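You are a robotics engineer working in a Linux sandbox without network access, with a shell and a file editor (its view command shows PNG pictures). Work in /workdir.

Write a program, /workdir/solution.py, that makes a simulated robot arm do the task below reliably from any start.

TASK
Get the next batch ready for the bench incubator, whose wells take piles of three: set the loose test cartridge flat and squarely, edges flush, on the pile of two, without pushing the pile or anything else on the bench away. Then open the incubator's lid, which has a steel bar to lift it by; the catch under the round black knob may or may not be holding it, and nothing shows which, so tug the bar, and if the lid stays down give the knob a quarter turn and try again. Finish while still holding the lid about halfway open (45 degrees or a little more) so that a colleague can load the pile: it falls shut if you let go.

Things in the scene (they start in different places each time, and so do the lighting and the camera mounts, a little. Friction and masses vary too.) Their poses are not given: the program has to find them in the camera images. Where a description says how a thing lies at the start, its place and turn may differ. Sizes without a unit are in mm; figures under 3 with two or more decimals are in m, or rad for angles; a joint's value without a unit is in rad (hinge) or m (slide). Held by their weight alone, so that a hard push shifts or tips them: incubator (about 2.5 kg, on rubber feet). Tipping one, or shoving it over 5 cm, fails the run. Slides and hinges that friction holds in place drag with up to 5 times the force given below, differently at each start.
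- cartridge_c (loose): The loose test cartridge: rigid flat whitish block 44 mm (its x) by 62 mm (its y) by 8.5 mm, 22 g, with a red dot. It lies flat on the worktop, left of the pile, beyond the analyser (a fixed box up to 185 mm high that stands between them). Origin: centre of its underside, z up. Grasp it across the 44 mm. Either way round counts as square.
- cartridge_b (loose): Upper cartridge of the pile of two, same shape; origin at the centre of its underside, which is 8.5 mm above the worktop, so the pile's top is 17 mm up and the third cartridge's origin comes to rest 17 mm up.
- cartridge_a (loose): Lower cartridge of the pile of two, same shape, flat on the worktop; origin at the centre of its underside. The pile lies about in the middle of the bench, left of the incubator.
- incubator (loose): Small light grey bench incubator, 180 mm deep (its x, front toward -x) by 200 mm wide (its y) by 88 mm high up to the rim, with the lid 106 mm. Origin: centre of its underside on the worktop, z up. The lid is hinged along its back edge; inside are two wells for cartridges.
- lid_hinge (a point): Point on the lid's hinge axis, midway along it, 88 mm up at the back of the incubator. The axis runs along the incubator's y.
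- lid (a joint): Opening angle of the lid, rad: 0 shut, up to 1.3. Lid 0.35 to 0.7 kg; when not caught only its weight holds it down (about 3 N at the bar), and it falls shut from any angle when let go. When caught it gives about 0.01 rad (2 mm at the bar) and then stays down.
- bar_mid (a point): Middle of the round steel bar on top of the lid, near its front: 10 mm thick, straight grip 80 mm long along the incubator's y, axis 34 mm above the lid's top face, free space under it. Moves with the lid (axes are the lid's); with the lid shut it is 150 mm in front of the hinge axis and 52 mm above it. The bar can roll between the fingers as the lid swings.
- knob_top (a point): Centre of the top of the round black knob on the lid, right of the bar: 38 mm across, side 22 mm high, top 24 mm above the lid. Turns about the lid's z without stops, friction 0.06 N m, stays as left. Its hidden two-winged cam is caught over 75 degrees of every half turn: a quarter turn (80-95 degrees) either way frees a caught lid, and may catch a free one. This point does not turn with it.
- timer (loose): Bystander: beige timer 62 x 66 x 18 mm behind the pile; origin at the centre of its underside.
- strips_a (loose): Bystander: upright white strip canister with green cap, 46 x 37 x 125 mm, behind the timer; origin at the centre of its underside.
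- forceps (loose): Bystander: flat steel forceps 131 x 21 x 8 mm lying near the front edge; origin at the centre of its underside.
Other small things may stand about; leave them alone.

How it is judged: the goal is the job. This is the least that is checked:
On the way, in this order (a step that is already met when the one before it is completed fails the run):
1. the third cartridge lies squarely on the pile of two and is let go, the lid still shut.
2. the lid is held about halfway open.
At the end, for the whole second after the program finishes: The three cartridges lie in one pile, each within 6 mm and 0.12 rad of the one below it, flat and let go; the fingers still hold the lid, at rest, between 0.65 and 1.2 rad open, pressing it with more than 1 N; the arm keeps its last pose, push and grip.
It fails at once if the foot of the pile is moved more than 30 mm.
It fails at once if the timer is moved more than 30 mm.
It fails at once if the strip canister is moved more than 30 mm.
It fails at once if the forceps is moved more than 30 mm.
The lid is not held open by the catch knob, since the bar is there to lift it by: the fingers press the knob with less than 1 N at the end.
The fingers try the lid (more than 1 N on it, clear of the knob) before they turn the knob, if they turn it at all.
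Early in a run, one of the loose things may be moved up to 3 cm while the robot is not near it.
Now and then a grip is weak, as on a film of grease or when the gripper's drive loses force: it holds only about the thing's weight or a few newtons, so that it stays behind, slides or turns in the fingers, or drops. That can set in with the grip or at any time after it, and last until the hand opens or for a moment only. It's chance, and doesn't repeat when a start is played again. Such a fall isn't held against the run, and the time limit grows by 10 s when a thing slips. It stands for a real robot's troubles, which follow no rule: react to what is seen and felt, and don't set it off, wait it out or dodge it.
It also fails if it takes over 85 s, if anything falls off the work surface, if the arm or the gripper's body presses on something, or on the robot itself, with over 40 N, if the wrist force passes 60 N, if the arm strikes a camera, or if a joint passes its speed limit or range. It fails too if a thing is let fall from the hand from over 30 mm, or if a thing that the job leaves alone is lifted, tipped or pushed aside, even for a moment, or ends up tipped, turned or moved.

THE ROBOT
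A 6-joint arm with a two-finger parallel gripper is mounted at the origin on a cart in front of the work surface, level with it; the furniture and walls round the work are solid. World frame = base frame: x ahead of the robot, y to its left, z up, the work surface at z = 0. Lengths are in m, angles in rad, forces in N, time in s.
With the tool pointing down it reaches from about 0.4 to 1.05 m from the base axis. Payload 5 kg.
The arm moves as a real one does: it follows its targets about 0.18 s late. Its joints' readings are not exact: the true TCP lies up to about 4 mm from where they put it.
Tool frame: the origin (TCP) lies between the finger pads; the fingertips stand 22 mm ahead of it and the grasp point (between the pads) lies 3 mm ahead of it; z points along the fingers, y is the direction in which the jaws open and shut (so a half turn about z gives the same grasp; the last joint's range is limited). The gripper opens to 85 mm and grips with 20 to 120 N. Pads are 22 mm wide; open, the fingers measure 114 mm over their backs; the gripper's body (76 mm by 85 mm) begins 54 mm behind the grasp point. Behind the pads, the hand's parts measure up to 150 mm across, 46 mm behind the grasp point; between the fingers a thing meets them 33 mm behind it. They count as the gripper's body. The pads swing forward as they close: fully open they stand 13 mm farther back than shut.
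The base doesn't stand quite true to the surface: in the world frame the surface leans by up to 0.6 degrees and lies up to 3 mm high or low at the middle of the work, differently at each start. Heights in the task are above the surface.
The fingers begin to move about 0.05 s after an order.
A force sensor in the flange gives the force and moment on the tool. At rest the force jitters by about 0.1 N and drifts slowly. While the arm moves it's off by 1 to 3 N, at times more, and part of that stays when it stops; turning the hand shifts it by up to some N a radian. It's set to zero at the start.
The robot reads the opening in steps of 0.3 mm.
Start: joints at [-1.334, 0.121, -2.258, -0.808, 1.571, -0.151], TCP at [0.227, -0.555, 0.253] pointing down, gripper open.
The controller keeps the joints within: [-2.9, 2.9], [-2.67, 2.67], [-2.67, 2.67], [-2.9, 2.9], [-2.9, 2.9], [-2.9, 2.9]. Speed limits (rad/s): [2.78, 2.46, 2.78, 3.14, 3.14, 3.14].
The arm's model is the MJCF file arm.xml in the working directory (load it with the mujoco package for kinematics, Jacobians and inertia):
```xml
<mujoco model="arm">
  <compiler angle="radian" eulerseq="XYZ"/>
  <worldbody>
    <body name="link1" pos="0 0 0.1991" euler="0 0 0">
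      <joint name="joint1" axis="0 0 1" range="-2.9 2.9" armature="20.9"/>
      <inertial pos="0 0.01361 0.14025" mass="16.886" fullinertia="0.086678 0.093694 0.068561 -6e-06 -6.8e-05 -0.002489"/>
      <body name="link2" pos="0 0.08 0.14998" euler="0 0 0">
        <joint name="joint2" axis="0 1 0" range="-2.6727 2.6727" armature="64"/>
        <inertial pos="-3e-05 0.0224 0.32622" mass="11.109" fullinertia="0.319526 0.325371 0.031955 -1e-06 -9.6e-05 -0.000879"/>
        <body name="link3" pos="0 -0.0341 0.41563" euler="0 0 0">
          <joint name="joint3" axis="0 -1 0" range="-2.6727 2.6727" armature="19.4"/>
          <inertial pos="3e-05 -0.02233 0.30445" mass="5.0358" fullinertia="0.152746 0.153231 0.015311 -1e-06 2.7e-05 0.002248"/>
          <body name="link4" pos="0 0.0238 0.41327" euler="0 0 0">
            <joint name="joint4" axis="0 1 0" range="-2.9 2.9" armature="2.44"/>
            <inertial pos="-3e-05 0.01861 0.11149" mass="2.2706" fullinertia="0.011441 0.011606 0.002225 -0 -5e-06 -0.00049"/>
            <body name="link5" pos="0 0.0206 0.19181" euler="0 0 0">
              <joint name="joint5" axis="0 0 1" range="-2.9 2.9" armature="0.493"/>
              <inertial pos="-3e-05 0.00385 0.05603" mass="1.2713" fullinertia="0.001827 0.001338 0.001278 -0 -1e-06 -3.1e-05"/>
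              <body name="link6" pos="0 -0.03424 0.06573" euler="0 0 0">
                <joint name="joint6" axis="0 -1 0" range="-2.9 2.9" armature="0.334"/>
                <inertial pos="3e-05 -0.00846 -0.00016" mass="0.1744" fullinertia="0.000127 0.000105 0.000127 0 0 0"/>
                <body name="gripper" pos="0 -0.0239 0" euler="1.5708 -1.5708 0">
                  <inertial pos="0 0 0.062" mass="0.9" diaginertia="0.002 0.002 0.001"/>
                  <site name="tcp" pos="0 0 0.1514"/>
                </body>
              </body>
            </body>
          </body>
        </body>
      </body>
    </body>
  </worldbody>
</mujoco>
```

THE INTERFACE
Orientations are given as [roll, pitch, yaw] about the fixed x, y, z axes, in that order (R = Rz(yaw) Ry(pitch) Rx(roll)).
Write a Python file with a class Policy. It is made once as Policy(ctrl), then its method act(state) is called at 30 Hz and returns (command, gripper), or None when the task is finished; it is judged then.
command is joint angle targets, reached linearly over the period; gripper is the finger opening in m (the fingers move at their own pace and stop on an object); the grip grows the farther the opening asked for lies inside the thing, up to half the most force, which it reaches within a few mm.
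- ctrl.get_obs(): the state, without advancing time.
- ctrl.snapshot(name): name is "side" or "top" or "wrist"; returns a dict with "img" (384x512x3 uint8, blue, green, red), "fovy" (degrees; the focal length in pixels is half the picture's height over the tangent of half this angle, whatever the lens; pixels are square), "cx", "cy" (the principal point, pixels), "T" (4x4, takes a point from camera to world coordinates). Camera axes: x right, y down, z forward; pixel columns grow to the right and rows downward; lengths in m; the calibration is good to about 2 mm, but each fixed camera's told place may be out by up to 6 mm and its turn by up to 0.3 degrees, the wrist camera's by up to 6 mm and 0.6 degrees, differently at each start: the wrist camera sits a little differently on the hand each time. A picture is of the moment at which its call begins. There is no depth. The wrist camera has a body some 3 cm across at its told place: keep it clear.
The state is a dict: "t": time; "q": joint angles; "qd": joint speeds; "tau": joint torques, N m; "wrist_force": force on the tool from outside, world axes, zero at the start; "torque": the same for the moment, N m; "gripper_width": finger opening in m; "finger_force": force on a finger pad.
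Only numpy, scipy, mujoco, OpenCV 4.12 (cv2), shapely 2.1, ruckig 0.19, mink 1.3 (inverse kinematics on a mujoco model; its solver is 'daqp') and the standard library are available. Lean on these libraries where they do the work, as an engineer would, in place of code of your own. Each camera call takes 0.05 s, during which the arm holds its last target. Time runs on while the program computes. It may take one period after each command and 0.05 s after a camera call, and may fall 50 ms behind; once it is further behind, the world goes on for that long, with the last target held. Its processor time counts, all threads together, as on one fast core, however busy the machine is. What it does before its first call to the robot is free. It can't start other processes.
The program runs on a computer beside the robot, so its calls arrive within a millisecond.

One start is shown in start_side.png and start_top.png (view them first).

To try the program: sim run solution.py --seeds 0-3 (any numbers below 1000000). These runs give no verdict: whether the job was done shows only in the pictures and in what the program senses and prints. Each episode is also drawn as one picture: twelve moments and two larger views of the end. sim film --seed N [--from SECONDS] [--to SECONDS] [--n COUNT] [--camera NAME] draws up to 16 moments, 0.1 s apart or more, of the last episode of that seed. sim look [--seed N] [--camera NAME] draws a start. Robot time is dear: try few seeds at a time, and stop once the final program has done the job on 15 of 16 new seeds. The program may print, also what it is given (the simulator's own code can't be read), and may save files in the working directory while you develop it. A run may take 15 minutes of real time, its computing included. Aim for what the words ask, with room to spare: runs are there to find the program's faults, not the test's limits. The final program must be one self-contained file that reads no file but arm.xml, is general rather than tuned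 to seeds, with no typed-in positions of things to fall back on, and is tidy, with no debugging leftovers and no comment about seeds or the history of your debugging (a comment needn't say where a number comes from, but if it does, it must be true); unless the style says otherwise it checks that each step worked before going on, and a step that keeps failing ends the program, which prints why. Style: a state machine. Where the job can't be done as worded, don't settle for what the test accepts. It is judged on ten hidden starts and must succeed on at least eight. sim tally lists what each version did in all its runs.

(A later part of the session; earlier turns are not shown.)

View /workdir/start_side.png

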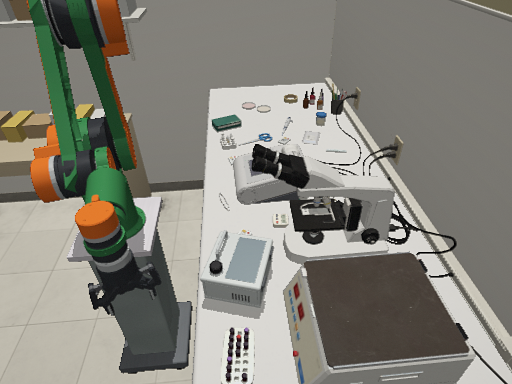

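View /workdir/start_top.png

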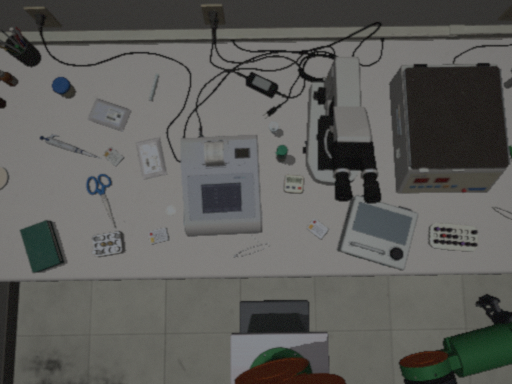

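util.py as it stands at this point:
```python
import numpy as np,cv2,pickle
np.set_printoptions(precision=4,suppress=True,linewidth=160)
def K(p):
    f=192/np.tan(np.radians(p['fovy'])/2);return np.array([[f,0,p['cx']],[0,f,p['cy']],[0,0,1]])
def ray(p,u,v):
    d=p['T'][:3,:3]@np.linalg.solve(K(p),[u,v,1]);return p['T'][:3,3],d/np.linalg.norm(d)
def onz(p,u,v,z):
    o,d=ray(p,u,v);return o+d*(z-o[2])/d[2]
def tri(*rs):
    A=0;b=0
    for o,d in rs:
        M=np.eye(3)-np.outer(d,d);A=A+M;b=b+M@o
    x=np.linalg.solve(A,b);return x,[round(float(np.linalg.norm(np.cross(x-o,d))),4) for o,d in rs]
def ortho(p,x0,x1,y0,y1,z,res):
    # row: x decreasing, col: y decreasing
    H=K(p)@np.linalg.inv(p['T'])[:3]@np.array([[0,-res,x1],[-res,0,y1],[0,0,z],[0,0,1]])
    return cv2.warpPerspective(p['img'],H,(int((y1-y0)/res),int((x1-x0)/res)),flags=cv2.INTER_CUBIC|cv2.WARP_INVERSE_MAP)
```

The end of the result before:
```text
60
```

```bash
cd /workdir; python3 -c "
from util import *
o,l=pickle.load(open('data/p1_265019.pkl','rb'))
big=lambda i:cv2.resize(i,None,fx=2,fy=2,interpolation=cv2.INTER_CUBIC)
w=[big(p['img']) for p in o if p['name']=='wrist']
s=[big(p['img']) for p in o if p['name']=='side']
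cv2.imwrite('m.png',np.vstack([np.hstack(w[:2]),np.hstack(w[3:5])]))
cv2.imwrite('m2.png',np.vstack([np.hstack(s[1:3]),np.hstack([s[3],w[2]])]))
for p in o:
  if p['name']=='wrist':print(np.linalg.inv(p['H'])@p['T'],p['st']['gripper_width'],p['st']['wrist_force'],p['fovy'],p['cx'],p['cy'])
"
```

View /workdir/m.png

View /workdir/m2.png

```text
[[ 0.0003 -0.9469 -0.3214  0.0819]
 [ 1.      0.0005 -0.0006 -0.0163]
 [ 0.0007 -0.3214  0.9469 -0.1198]
 [ 0.      0.      0.      1.    ]] 0.084916 [-0.5951  1.2053  0.0409] 66.41498546830498 257.6544172121258 187.89873452967595
[[ 0.0002 -0.9469 -0.3214  0.082 ]
 [ 1.      0.0004 -0.0006 -0.0163]
 [ 0.0007 -0.3214  0.9469 -0.1198]
 [ 0.      0.      0.      1.    ]] 0.084916 [ 5.8017  2.7033 -0.1593] 66.41498546830498 257.6544172121258 187.89873452967595
[[ 0.0002 -0.9469 -0.3214  0.082 ]
 [ 1.      0.0004 -0.0007 -0.0162]
 [ 0.0008 -0.3214  0.9469 -0.1198]
 [ 0.      0.      0.      1.    ]] 0.084916 [ 6.5827  2.4307 -0.0138] 66.41498546830498 257.6544172121258 187.89873452967595
[[ 0.0002 -0.947  -0.3214  0.082 ]
 [ 1.      0.0004 -0.0007 -0.0162]
 [ 0.0008 -0.3214  0.947  -0.1198]
 [ 0.      0.      0.      1.    ]] 0.084916 [5.8355 2.1377 0.1611] 66.41498546830498 257.6544172121258 187.89873452967595
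[[ 0.0002 -0.9469 -0.3214  0.082 ]
 [ 1.      0.0005 -0.0006 -0.0163]
 [ 0.0007 -0.3214  0.9469 -0.1198]
 [ 0.      0.      0.      1.    ]] 0.043953 [ 4.5304 -0.4591  0.2775] 66.41498546830498 257.6544172121258 187.89873452967595
```

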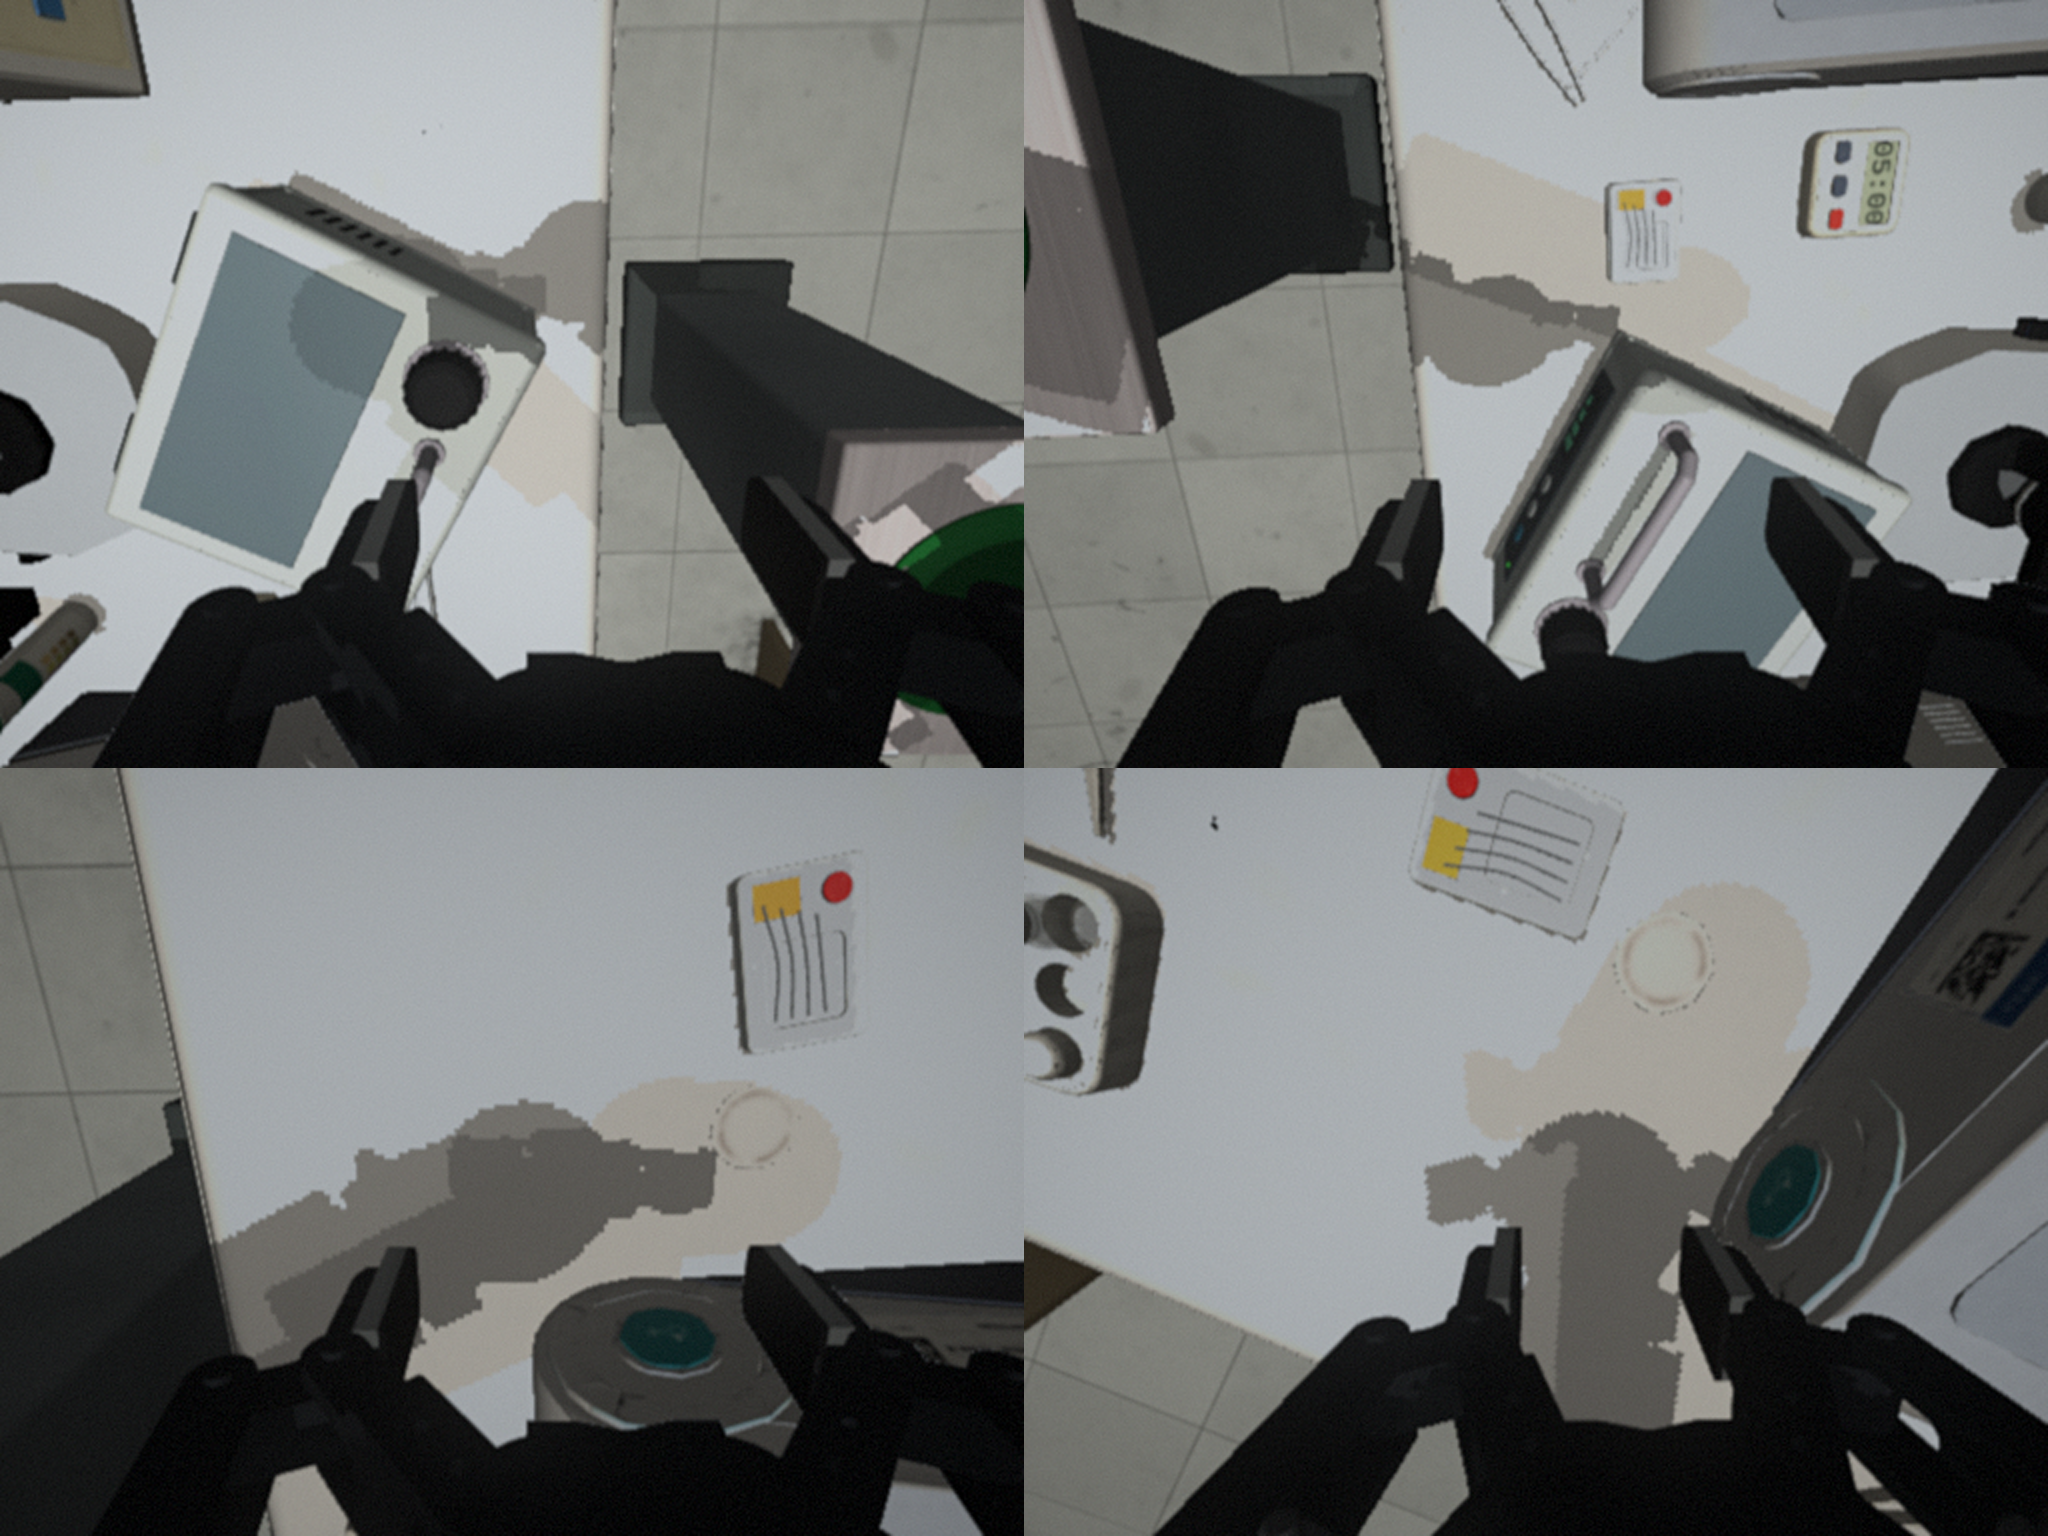

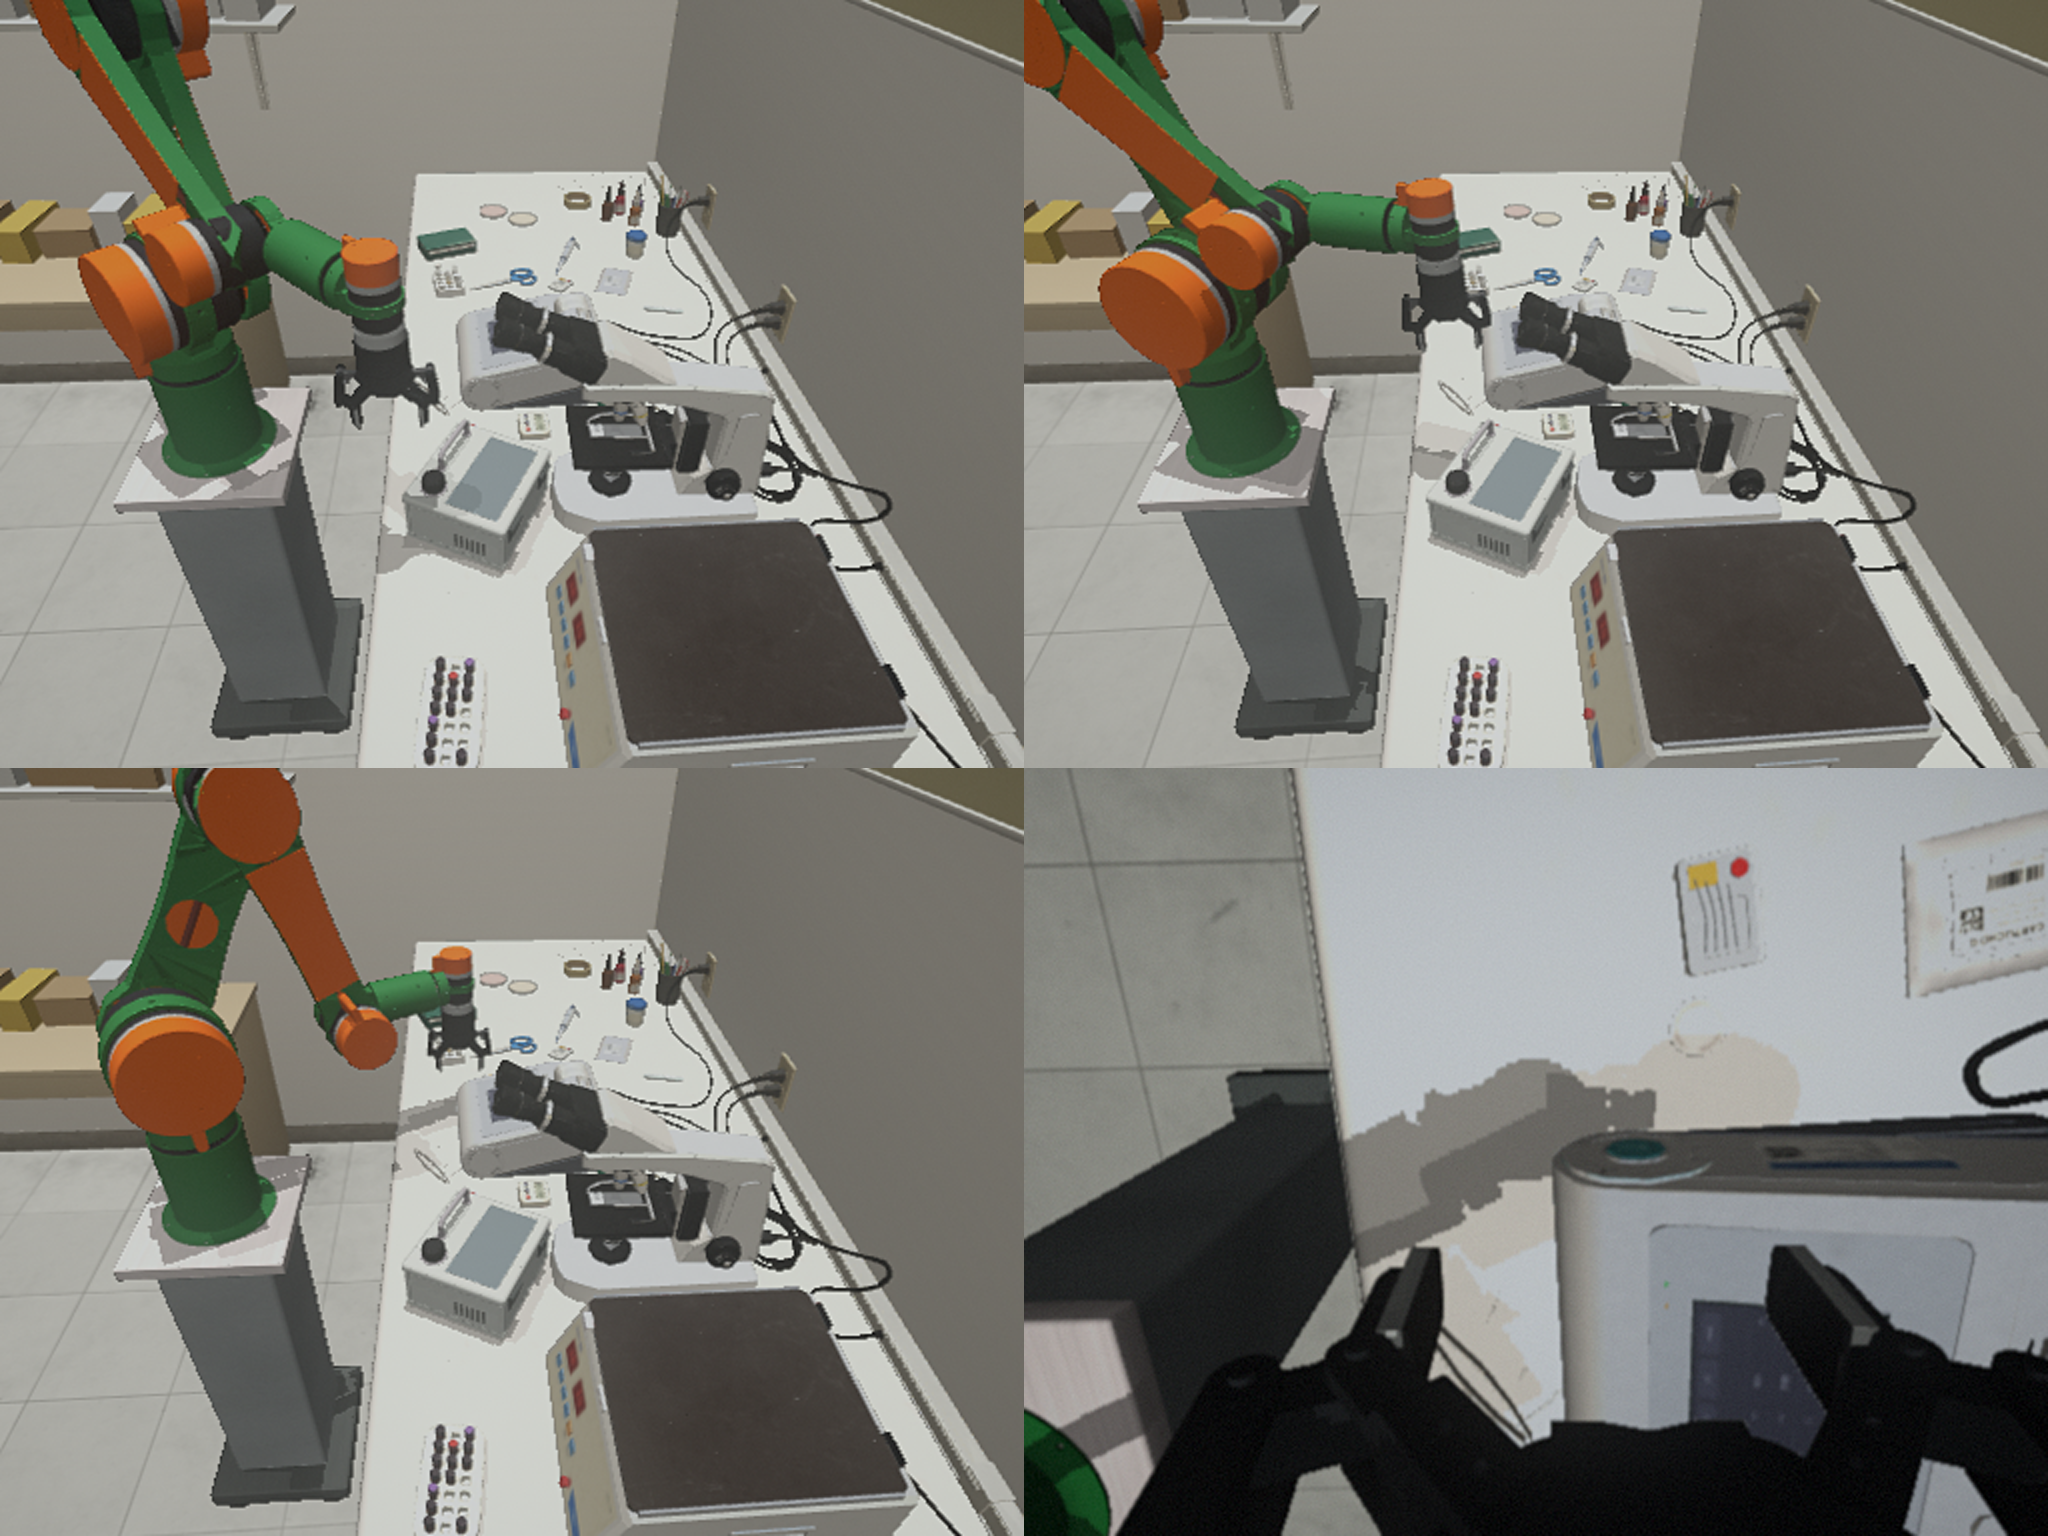

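```bash
cd /workdir; cat > a.py <<'E'
from util import *
o,l=pickle.load(open('data/p1_265019.pkl','rb'))
w=[p for p in o if p['name']=='wrist']
c=onz(w[3],398,92,.0085);c2=onz(w[1],312,115,.017);print(c,c2)
ims=[ortho(p,cc[0]-.05,cc[0]+.05001,cc[1]-.05,cc[1]+.05001,cc[2],.0002) for p,cc in((w[2],c),(w[3],c),(w[4],c),(w[1],c2))]
k=onz(w[0],160,190,.106);print(k)
im2=[ortho(p,k[0]-.15,k[0]+.15001,k[1]-.11,k[1]+.19001,.106,.0003) for p in w[:2]]
cv2.imwrite('m.png',np.vstack([np.hstack(ims),np.hstack(im2)]))
# distribution of starts from the look pictures
t=pickle.load(open('data/p0.pkl','rb'))['top']
sift=cv2.SIFT_create(contrastThreshold=.01)
g=lambda i:cv2.resize(cv2.cvtColor(i,cv2.COLOR_BGR2GRAY),None,fx=2,fy=2)
k0,d0=sift.detectAndCompute(g(t['img']),None)
out=[]
for s in range(60):
    im=cv2.imread(f'tops/{s}.png');k1,d1=sift.detectAndCompute(g(im),None)
    ms=[a for a,b in cv2.BFMatcher().knnMatch(d0,d1,k=2) if a.distance<.75*b.distance and k0[a.queryIdx].pt[1]<545]
    P=np.array([onz(t,*(np.array(k0[a.queryIdx].pt)/2-.25),.02) for a in ms]);U=np.array([k1[a.trainIdx].pt for a in ms])/2-.25
    Ti=np.linalg.inv(t['T']);r0=cv2.Rodrigues(Ti[:3,:3])[0]
    Hh,inl=cv2.findHomography(P[:,:2],U,cv2.RANSAC,1.5);inl=inl.ravel()>0
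    ok,r,tt=cv2.solvePnP(P[inl],U[inl],K(t),None,r0,Ti[:3,3].copy().reshape(3,1),True)
    M=np.eye(4);M[:3,:3]=cv2.Rodrigues(r)[0];M[:3,3]=tt.ravel()
    out.append(dict(t,img=im,T=np.linalg.inv(M)))
pickle.dump(out,open('data/tops.pkl','wb'))
O=np.array([ortho(p,.3,.8,-.5,.65,.02,.0006).astype(float)/np.median(p['img'][100:270]) for p in out])
cv2.imwrite('m2.png',np.clip(np.vstack([O.mean(0)*150,O.min(0)*200]),0,255).astype(np.uint8))
E
python3 a.py
```

View /workdir/m.png

View /workdir/m2.png

```text
[0.5626 0.4303 0.0085] [ 0.4914 -0.0255  0.017 ]
[ 0.4997 -0.2505  0.106 ]
```

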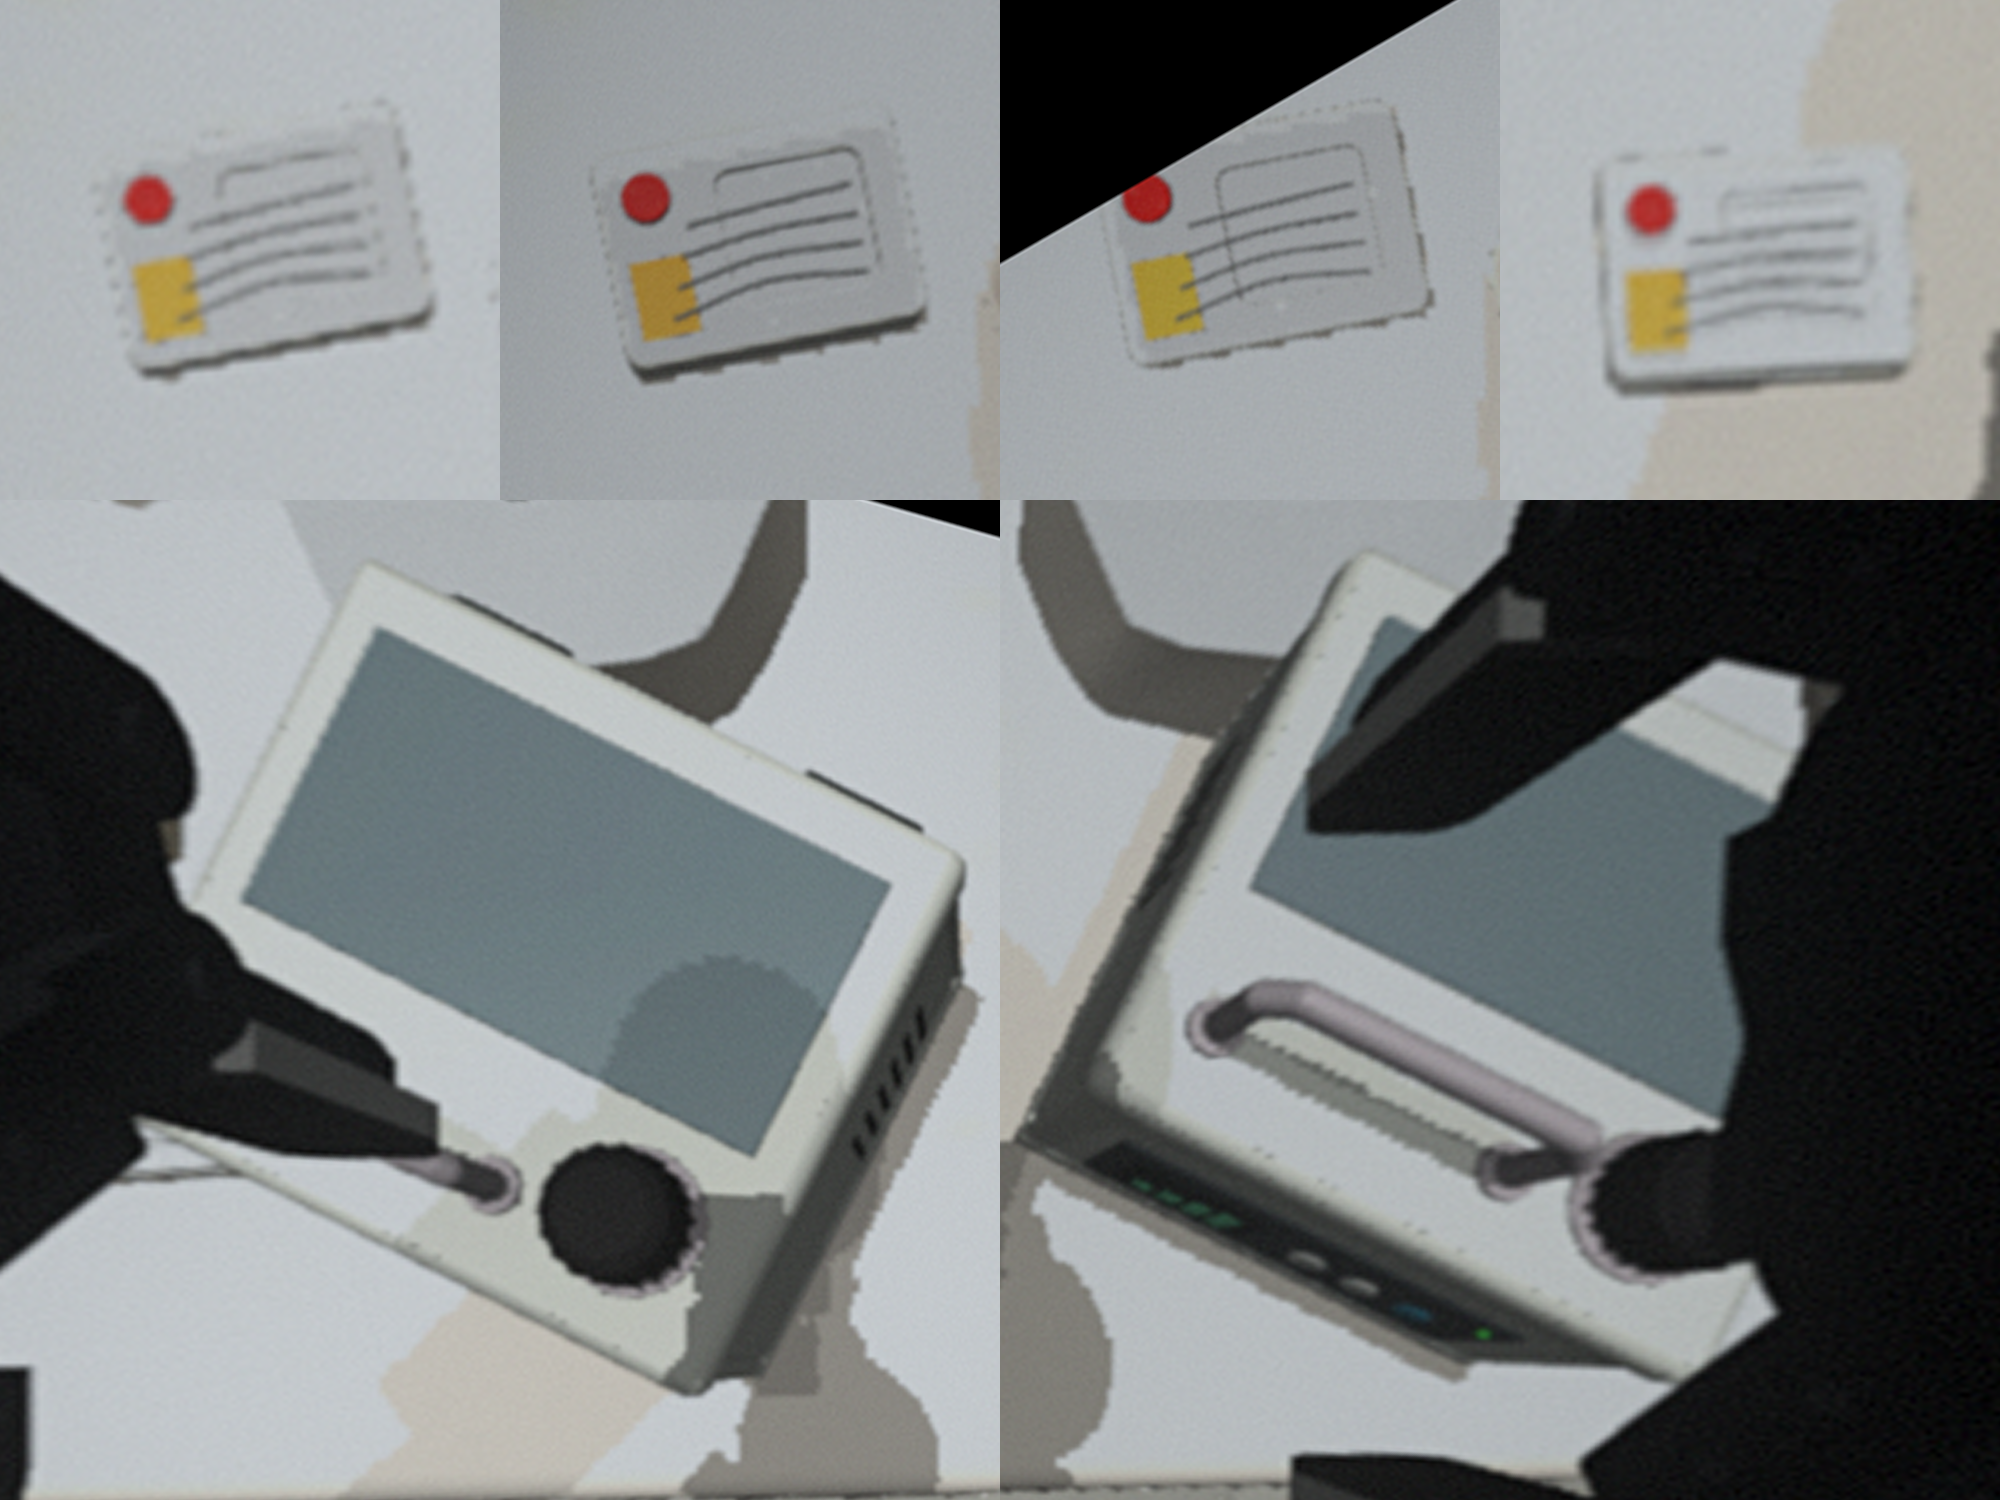

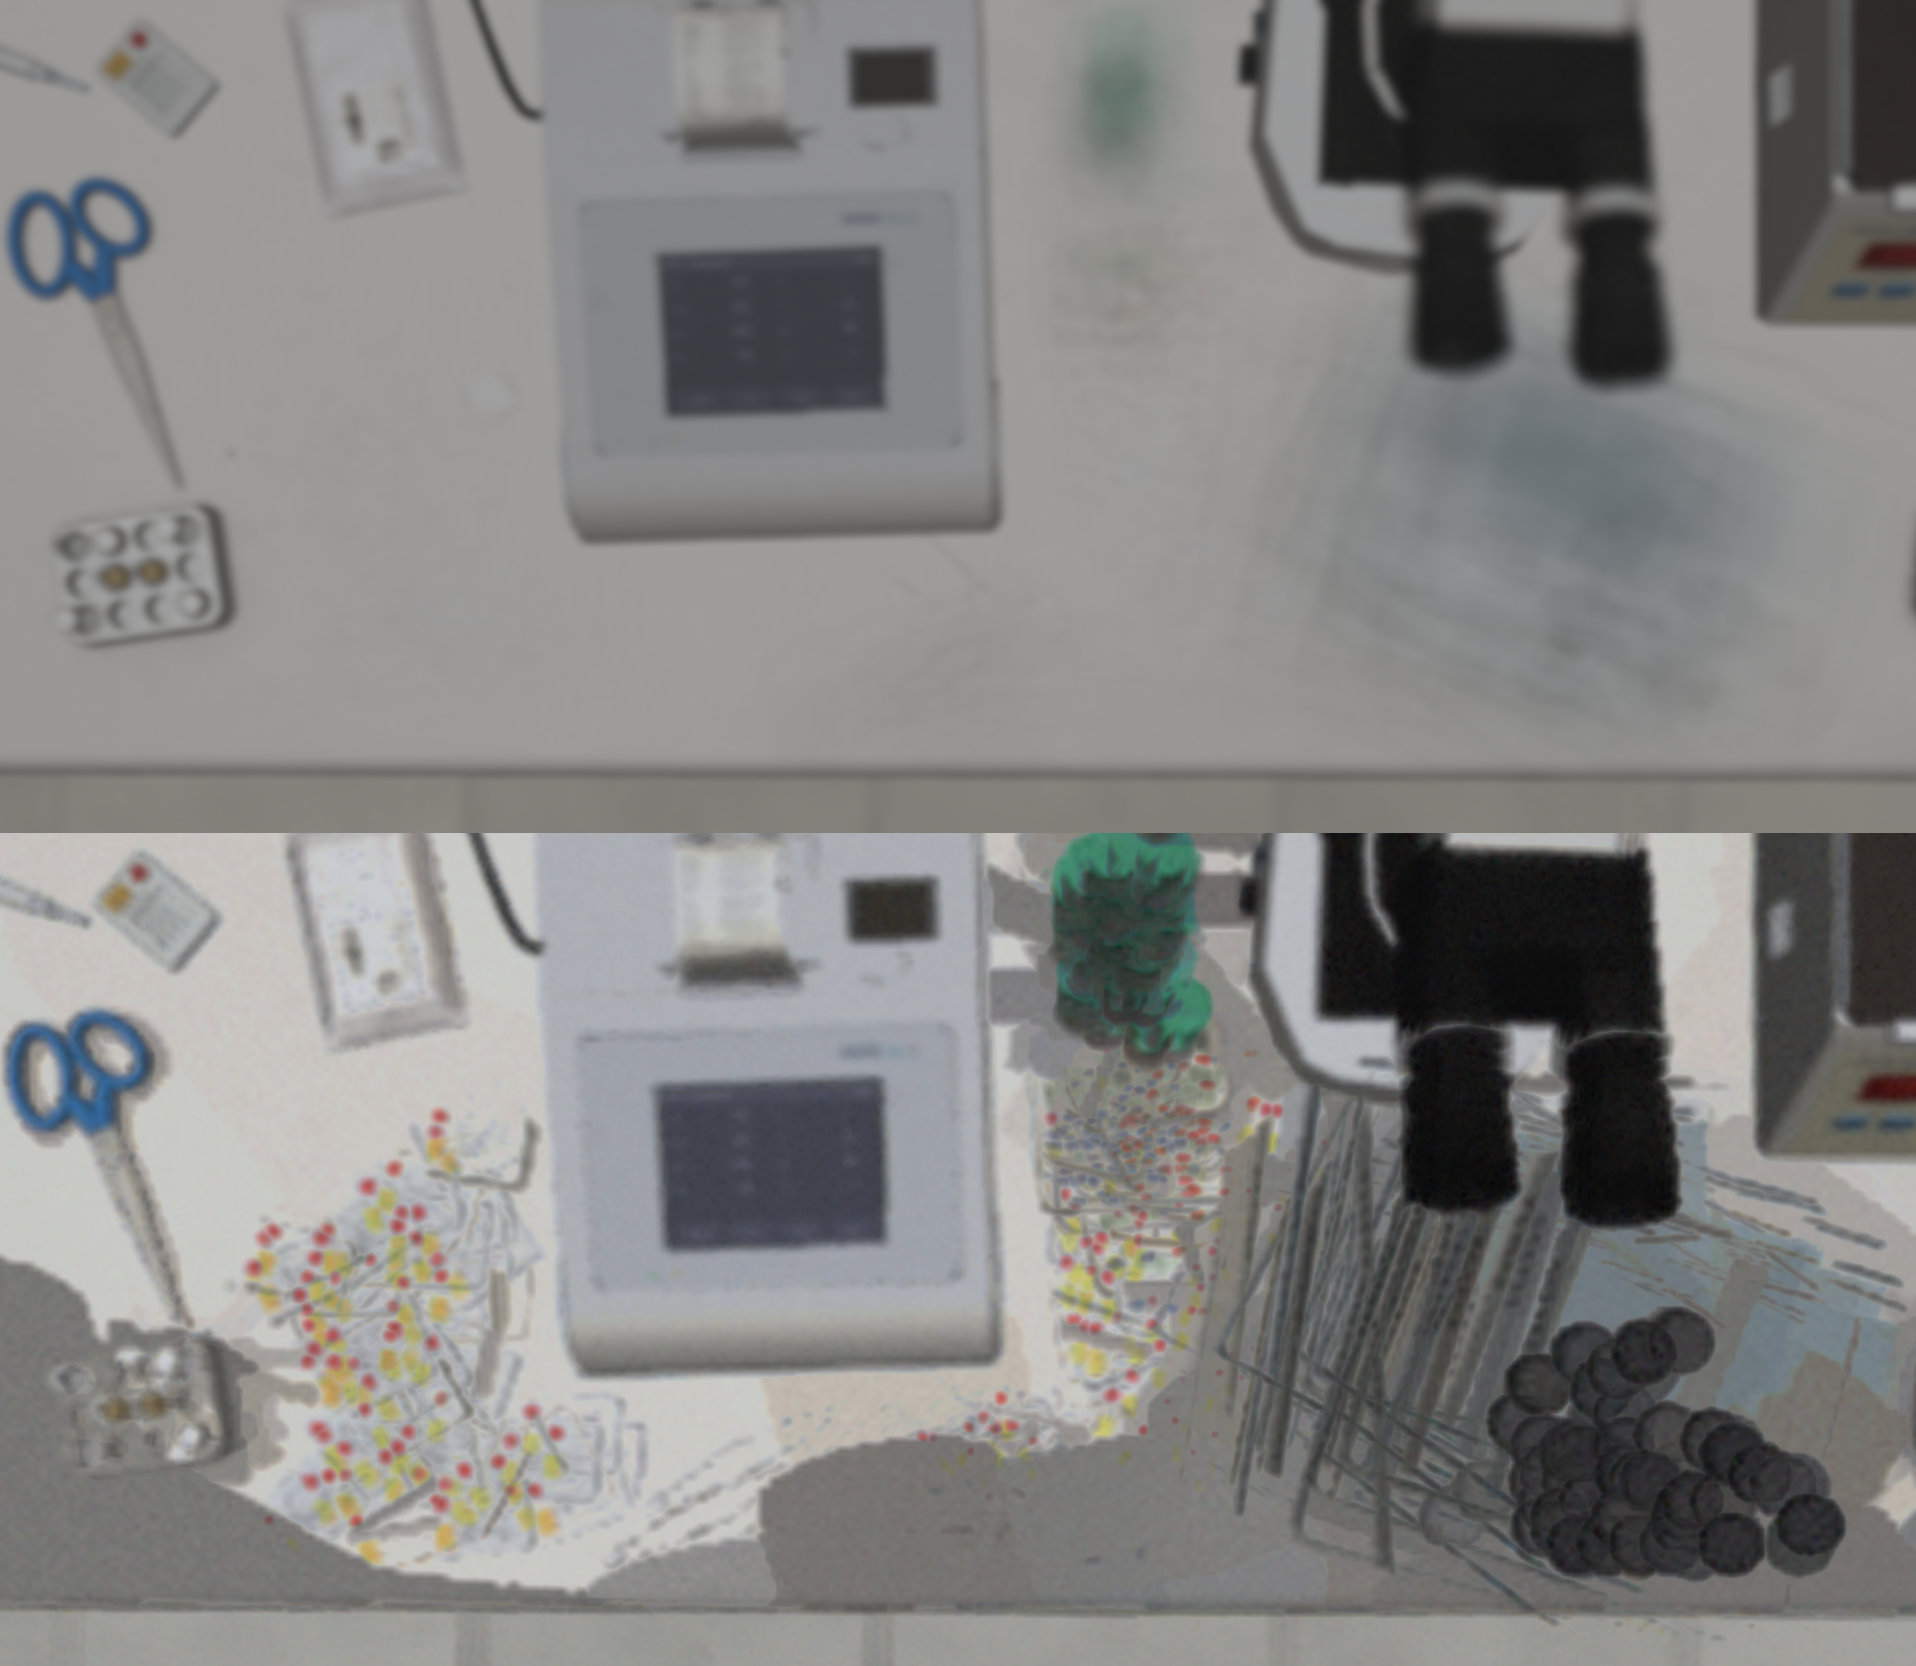

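```bash
cd /workdir; cat >> util.py <<'E'
def local(p,c,yaw,hx,hy,res):
    cs,sn=np.cos(yaw),np.sin(yaw)
    A=np.array([[cs,-sn,c[0]],[sn,cs,c[1]],[0,0,c[2]],[0,0,1]])@np.array([[0,-res,hx],[-res,0,hy],[0,0,1]])
    H=K(p)@np.linalg.inv(p['T'])[:3]@A
    return cv2.warpPerspective(p['img'],H,(int(round(2*hy/res)),int(round(2*hx/res))),flags=cv2.INTER_CUBIC|cv2.WARP_INVERSE_MAP)
E
cat > a.py <<'E'
from util import *
o,l=pickle.load(open('data/p1_265019.pkl','rb'))
w=[p for p in o if p['name']=='wrist']
c=onz(w[3],398,92,.0085)+[.003,-.002,0]
ims=[]
for p in w[3:5]:
    i=local(p,c,np.radians(11.3),.04,.05,.0001)
    i=np.clip((i.astype(float)-60)*2,0,255).astype(np.uint8)
    cv2.rectangle(i,(190,180),(810,620),(255,0,0),1);ims.append(i)
c=np.array([.4997+.15-510*.0003+.005,-.2505+.19-510*.0003,.106])
im2=[]
for p in w[:2]:
    i=local(p,c,np.radians(-26.4),.125,.125,.00025);cv2.rectangle(i,(100,140),(900,860),(255,0,0),1);im2.append(i)
cv2.imwrite('m.png',np.vstack([np.hstack(ims),np.hstack(im2)]))
E
python3 a.py
```

View /workdir/m.png

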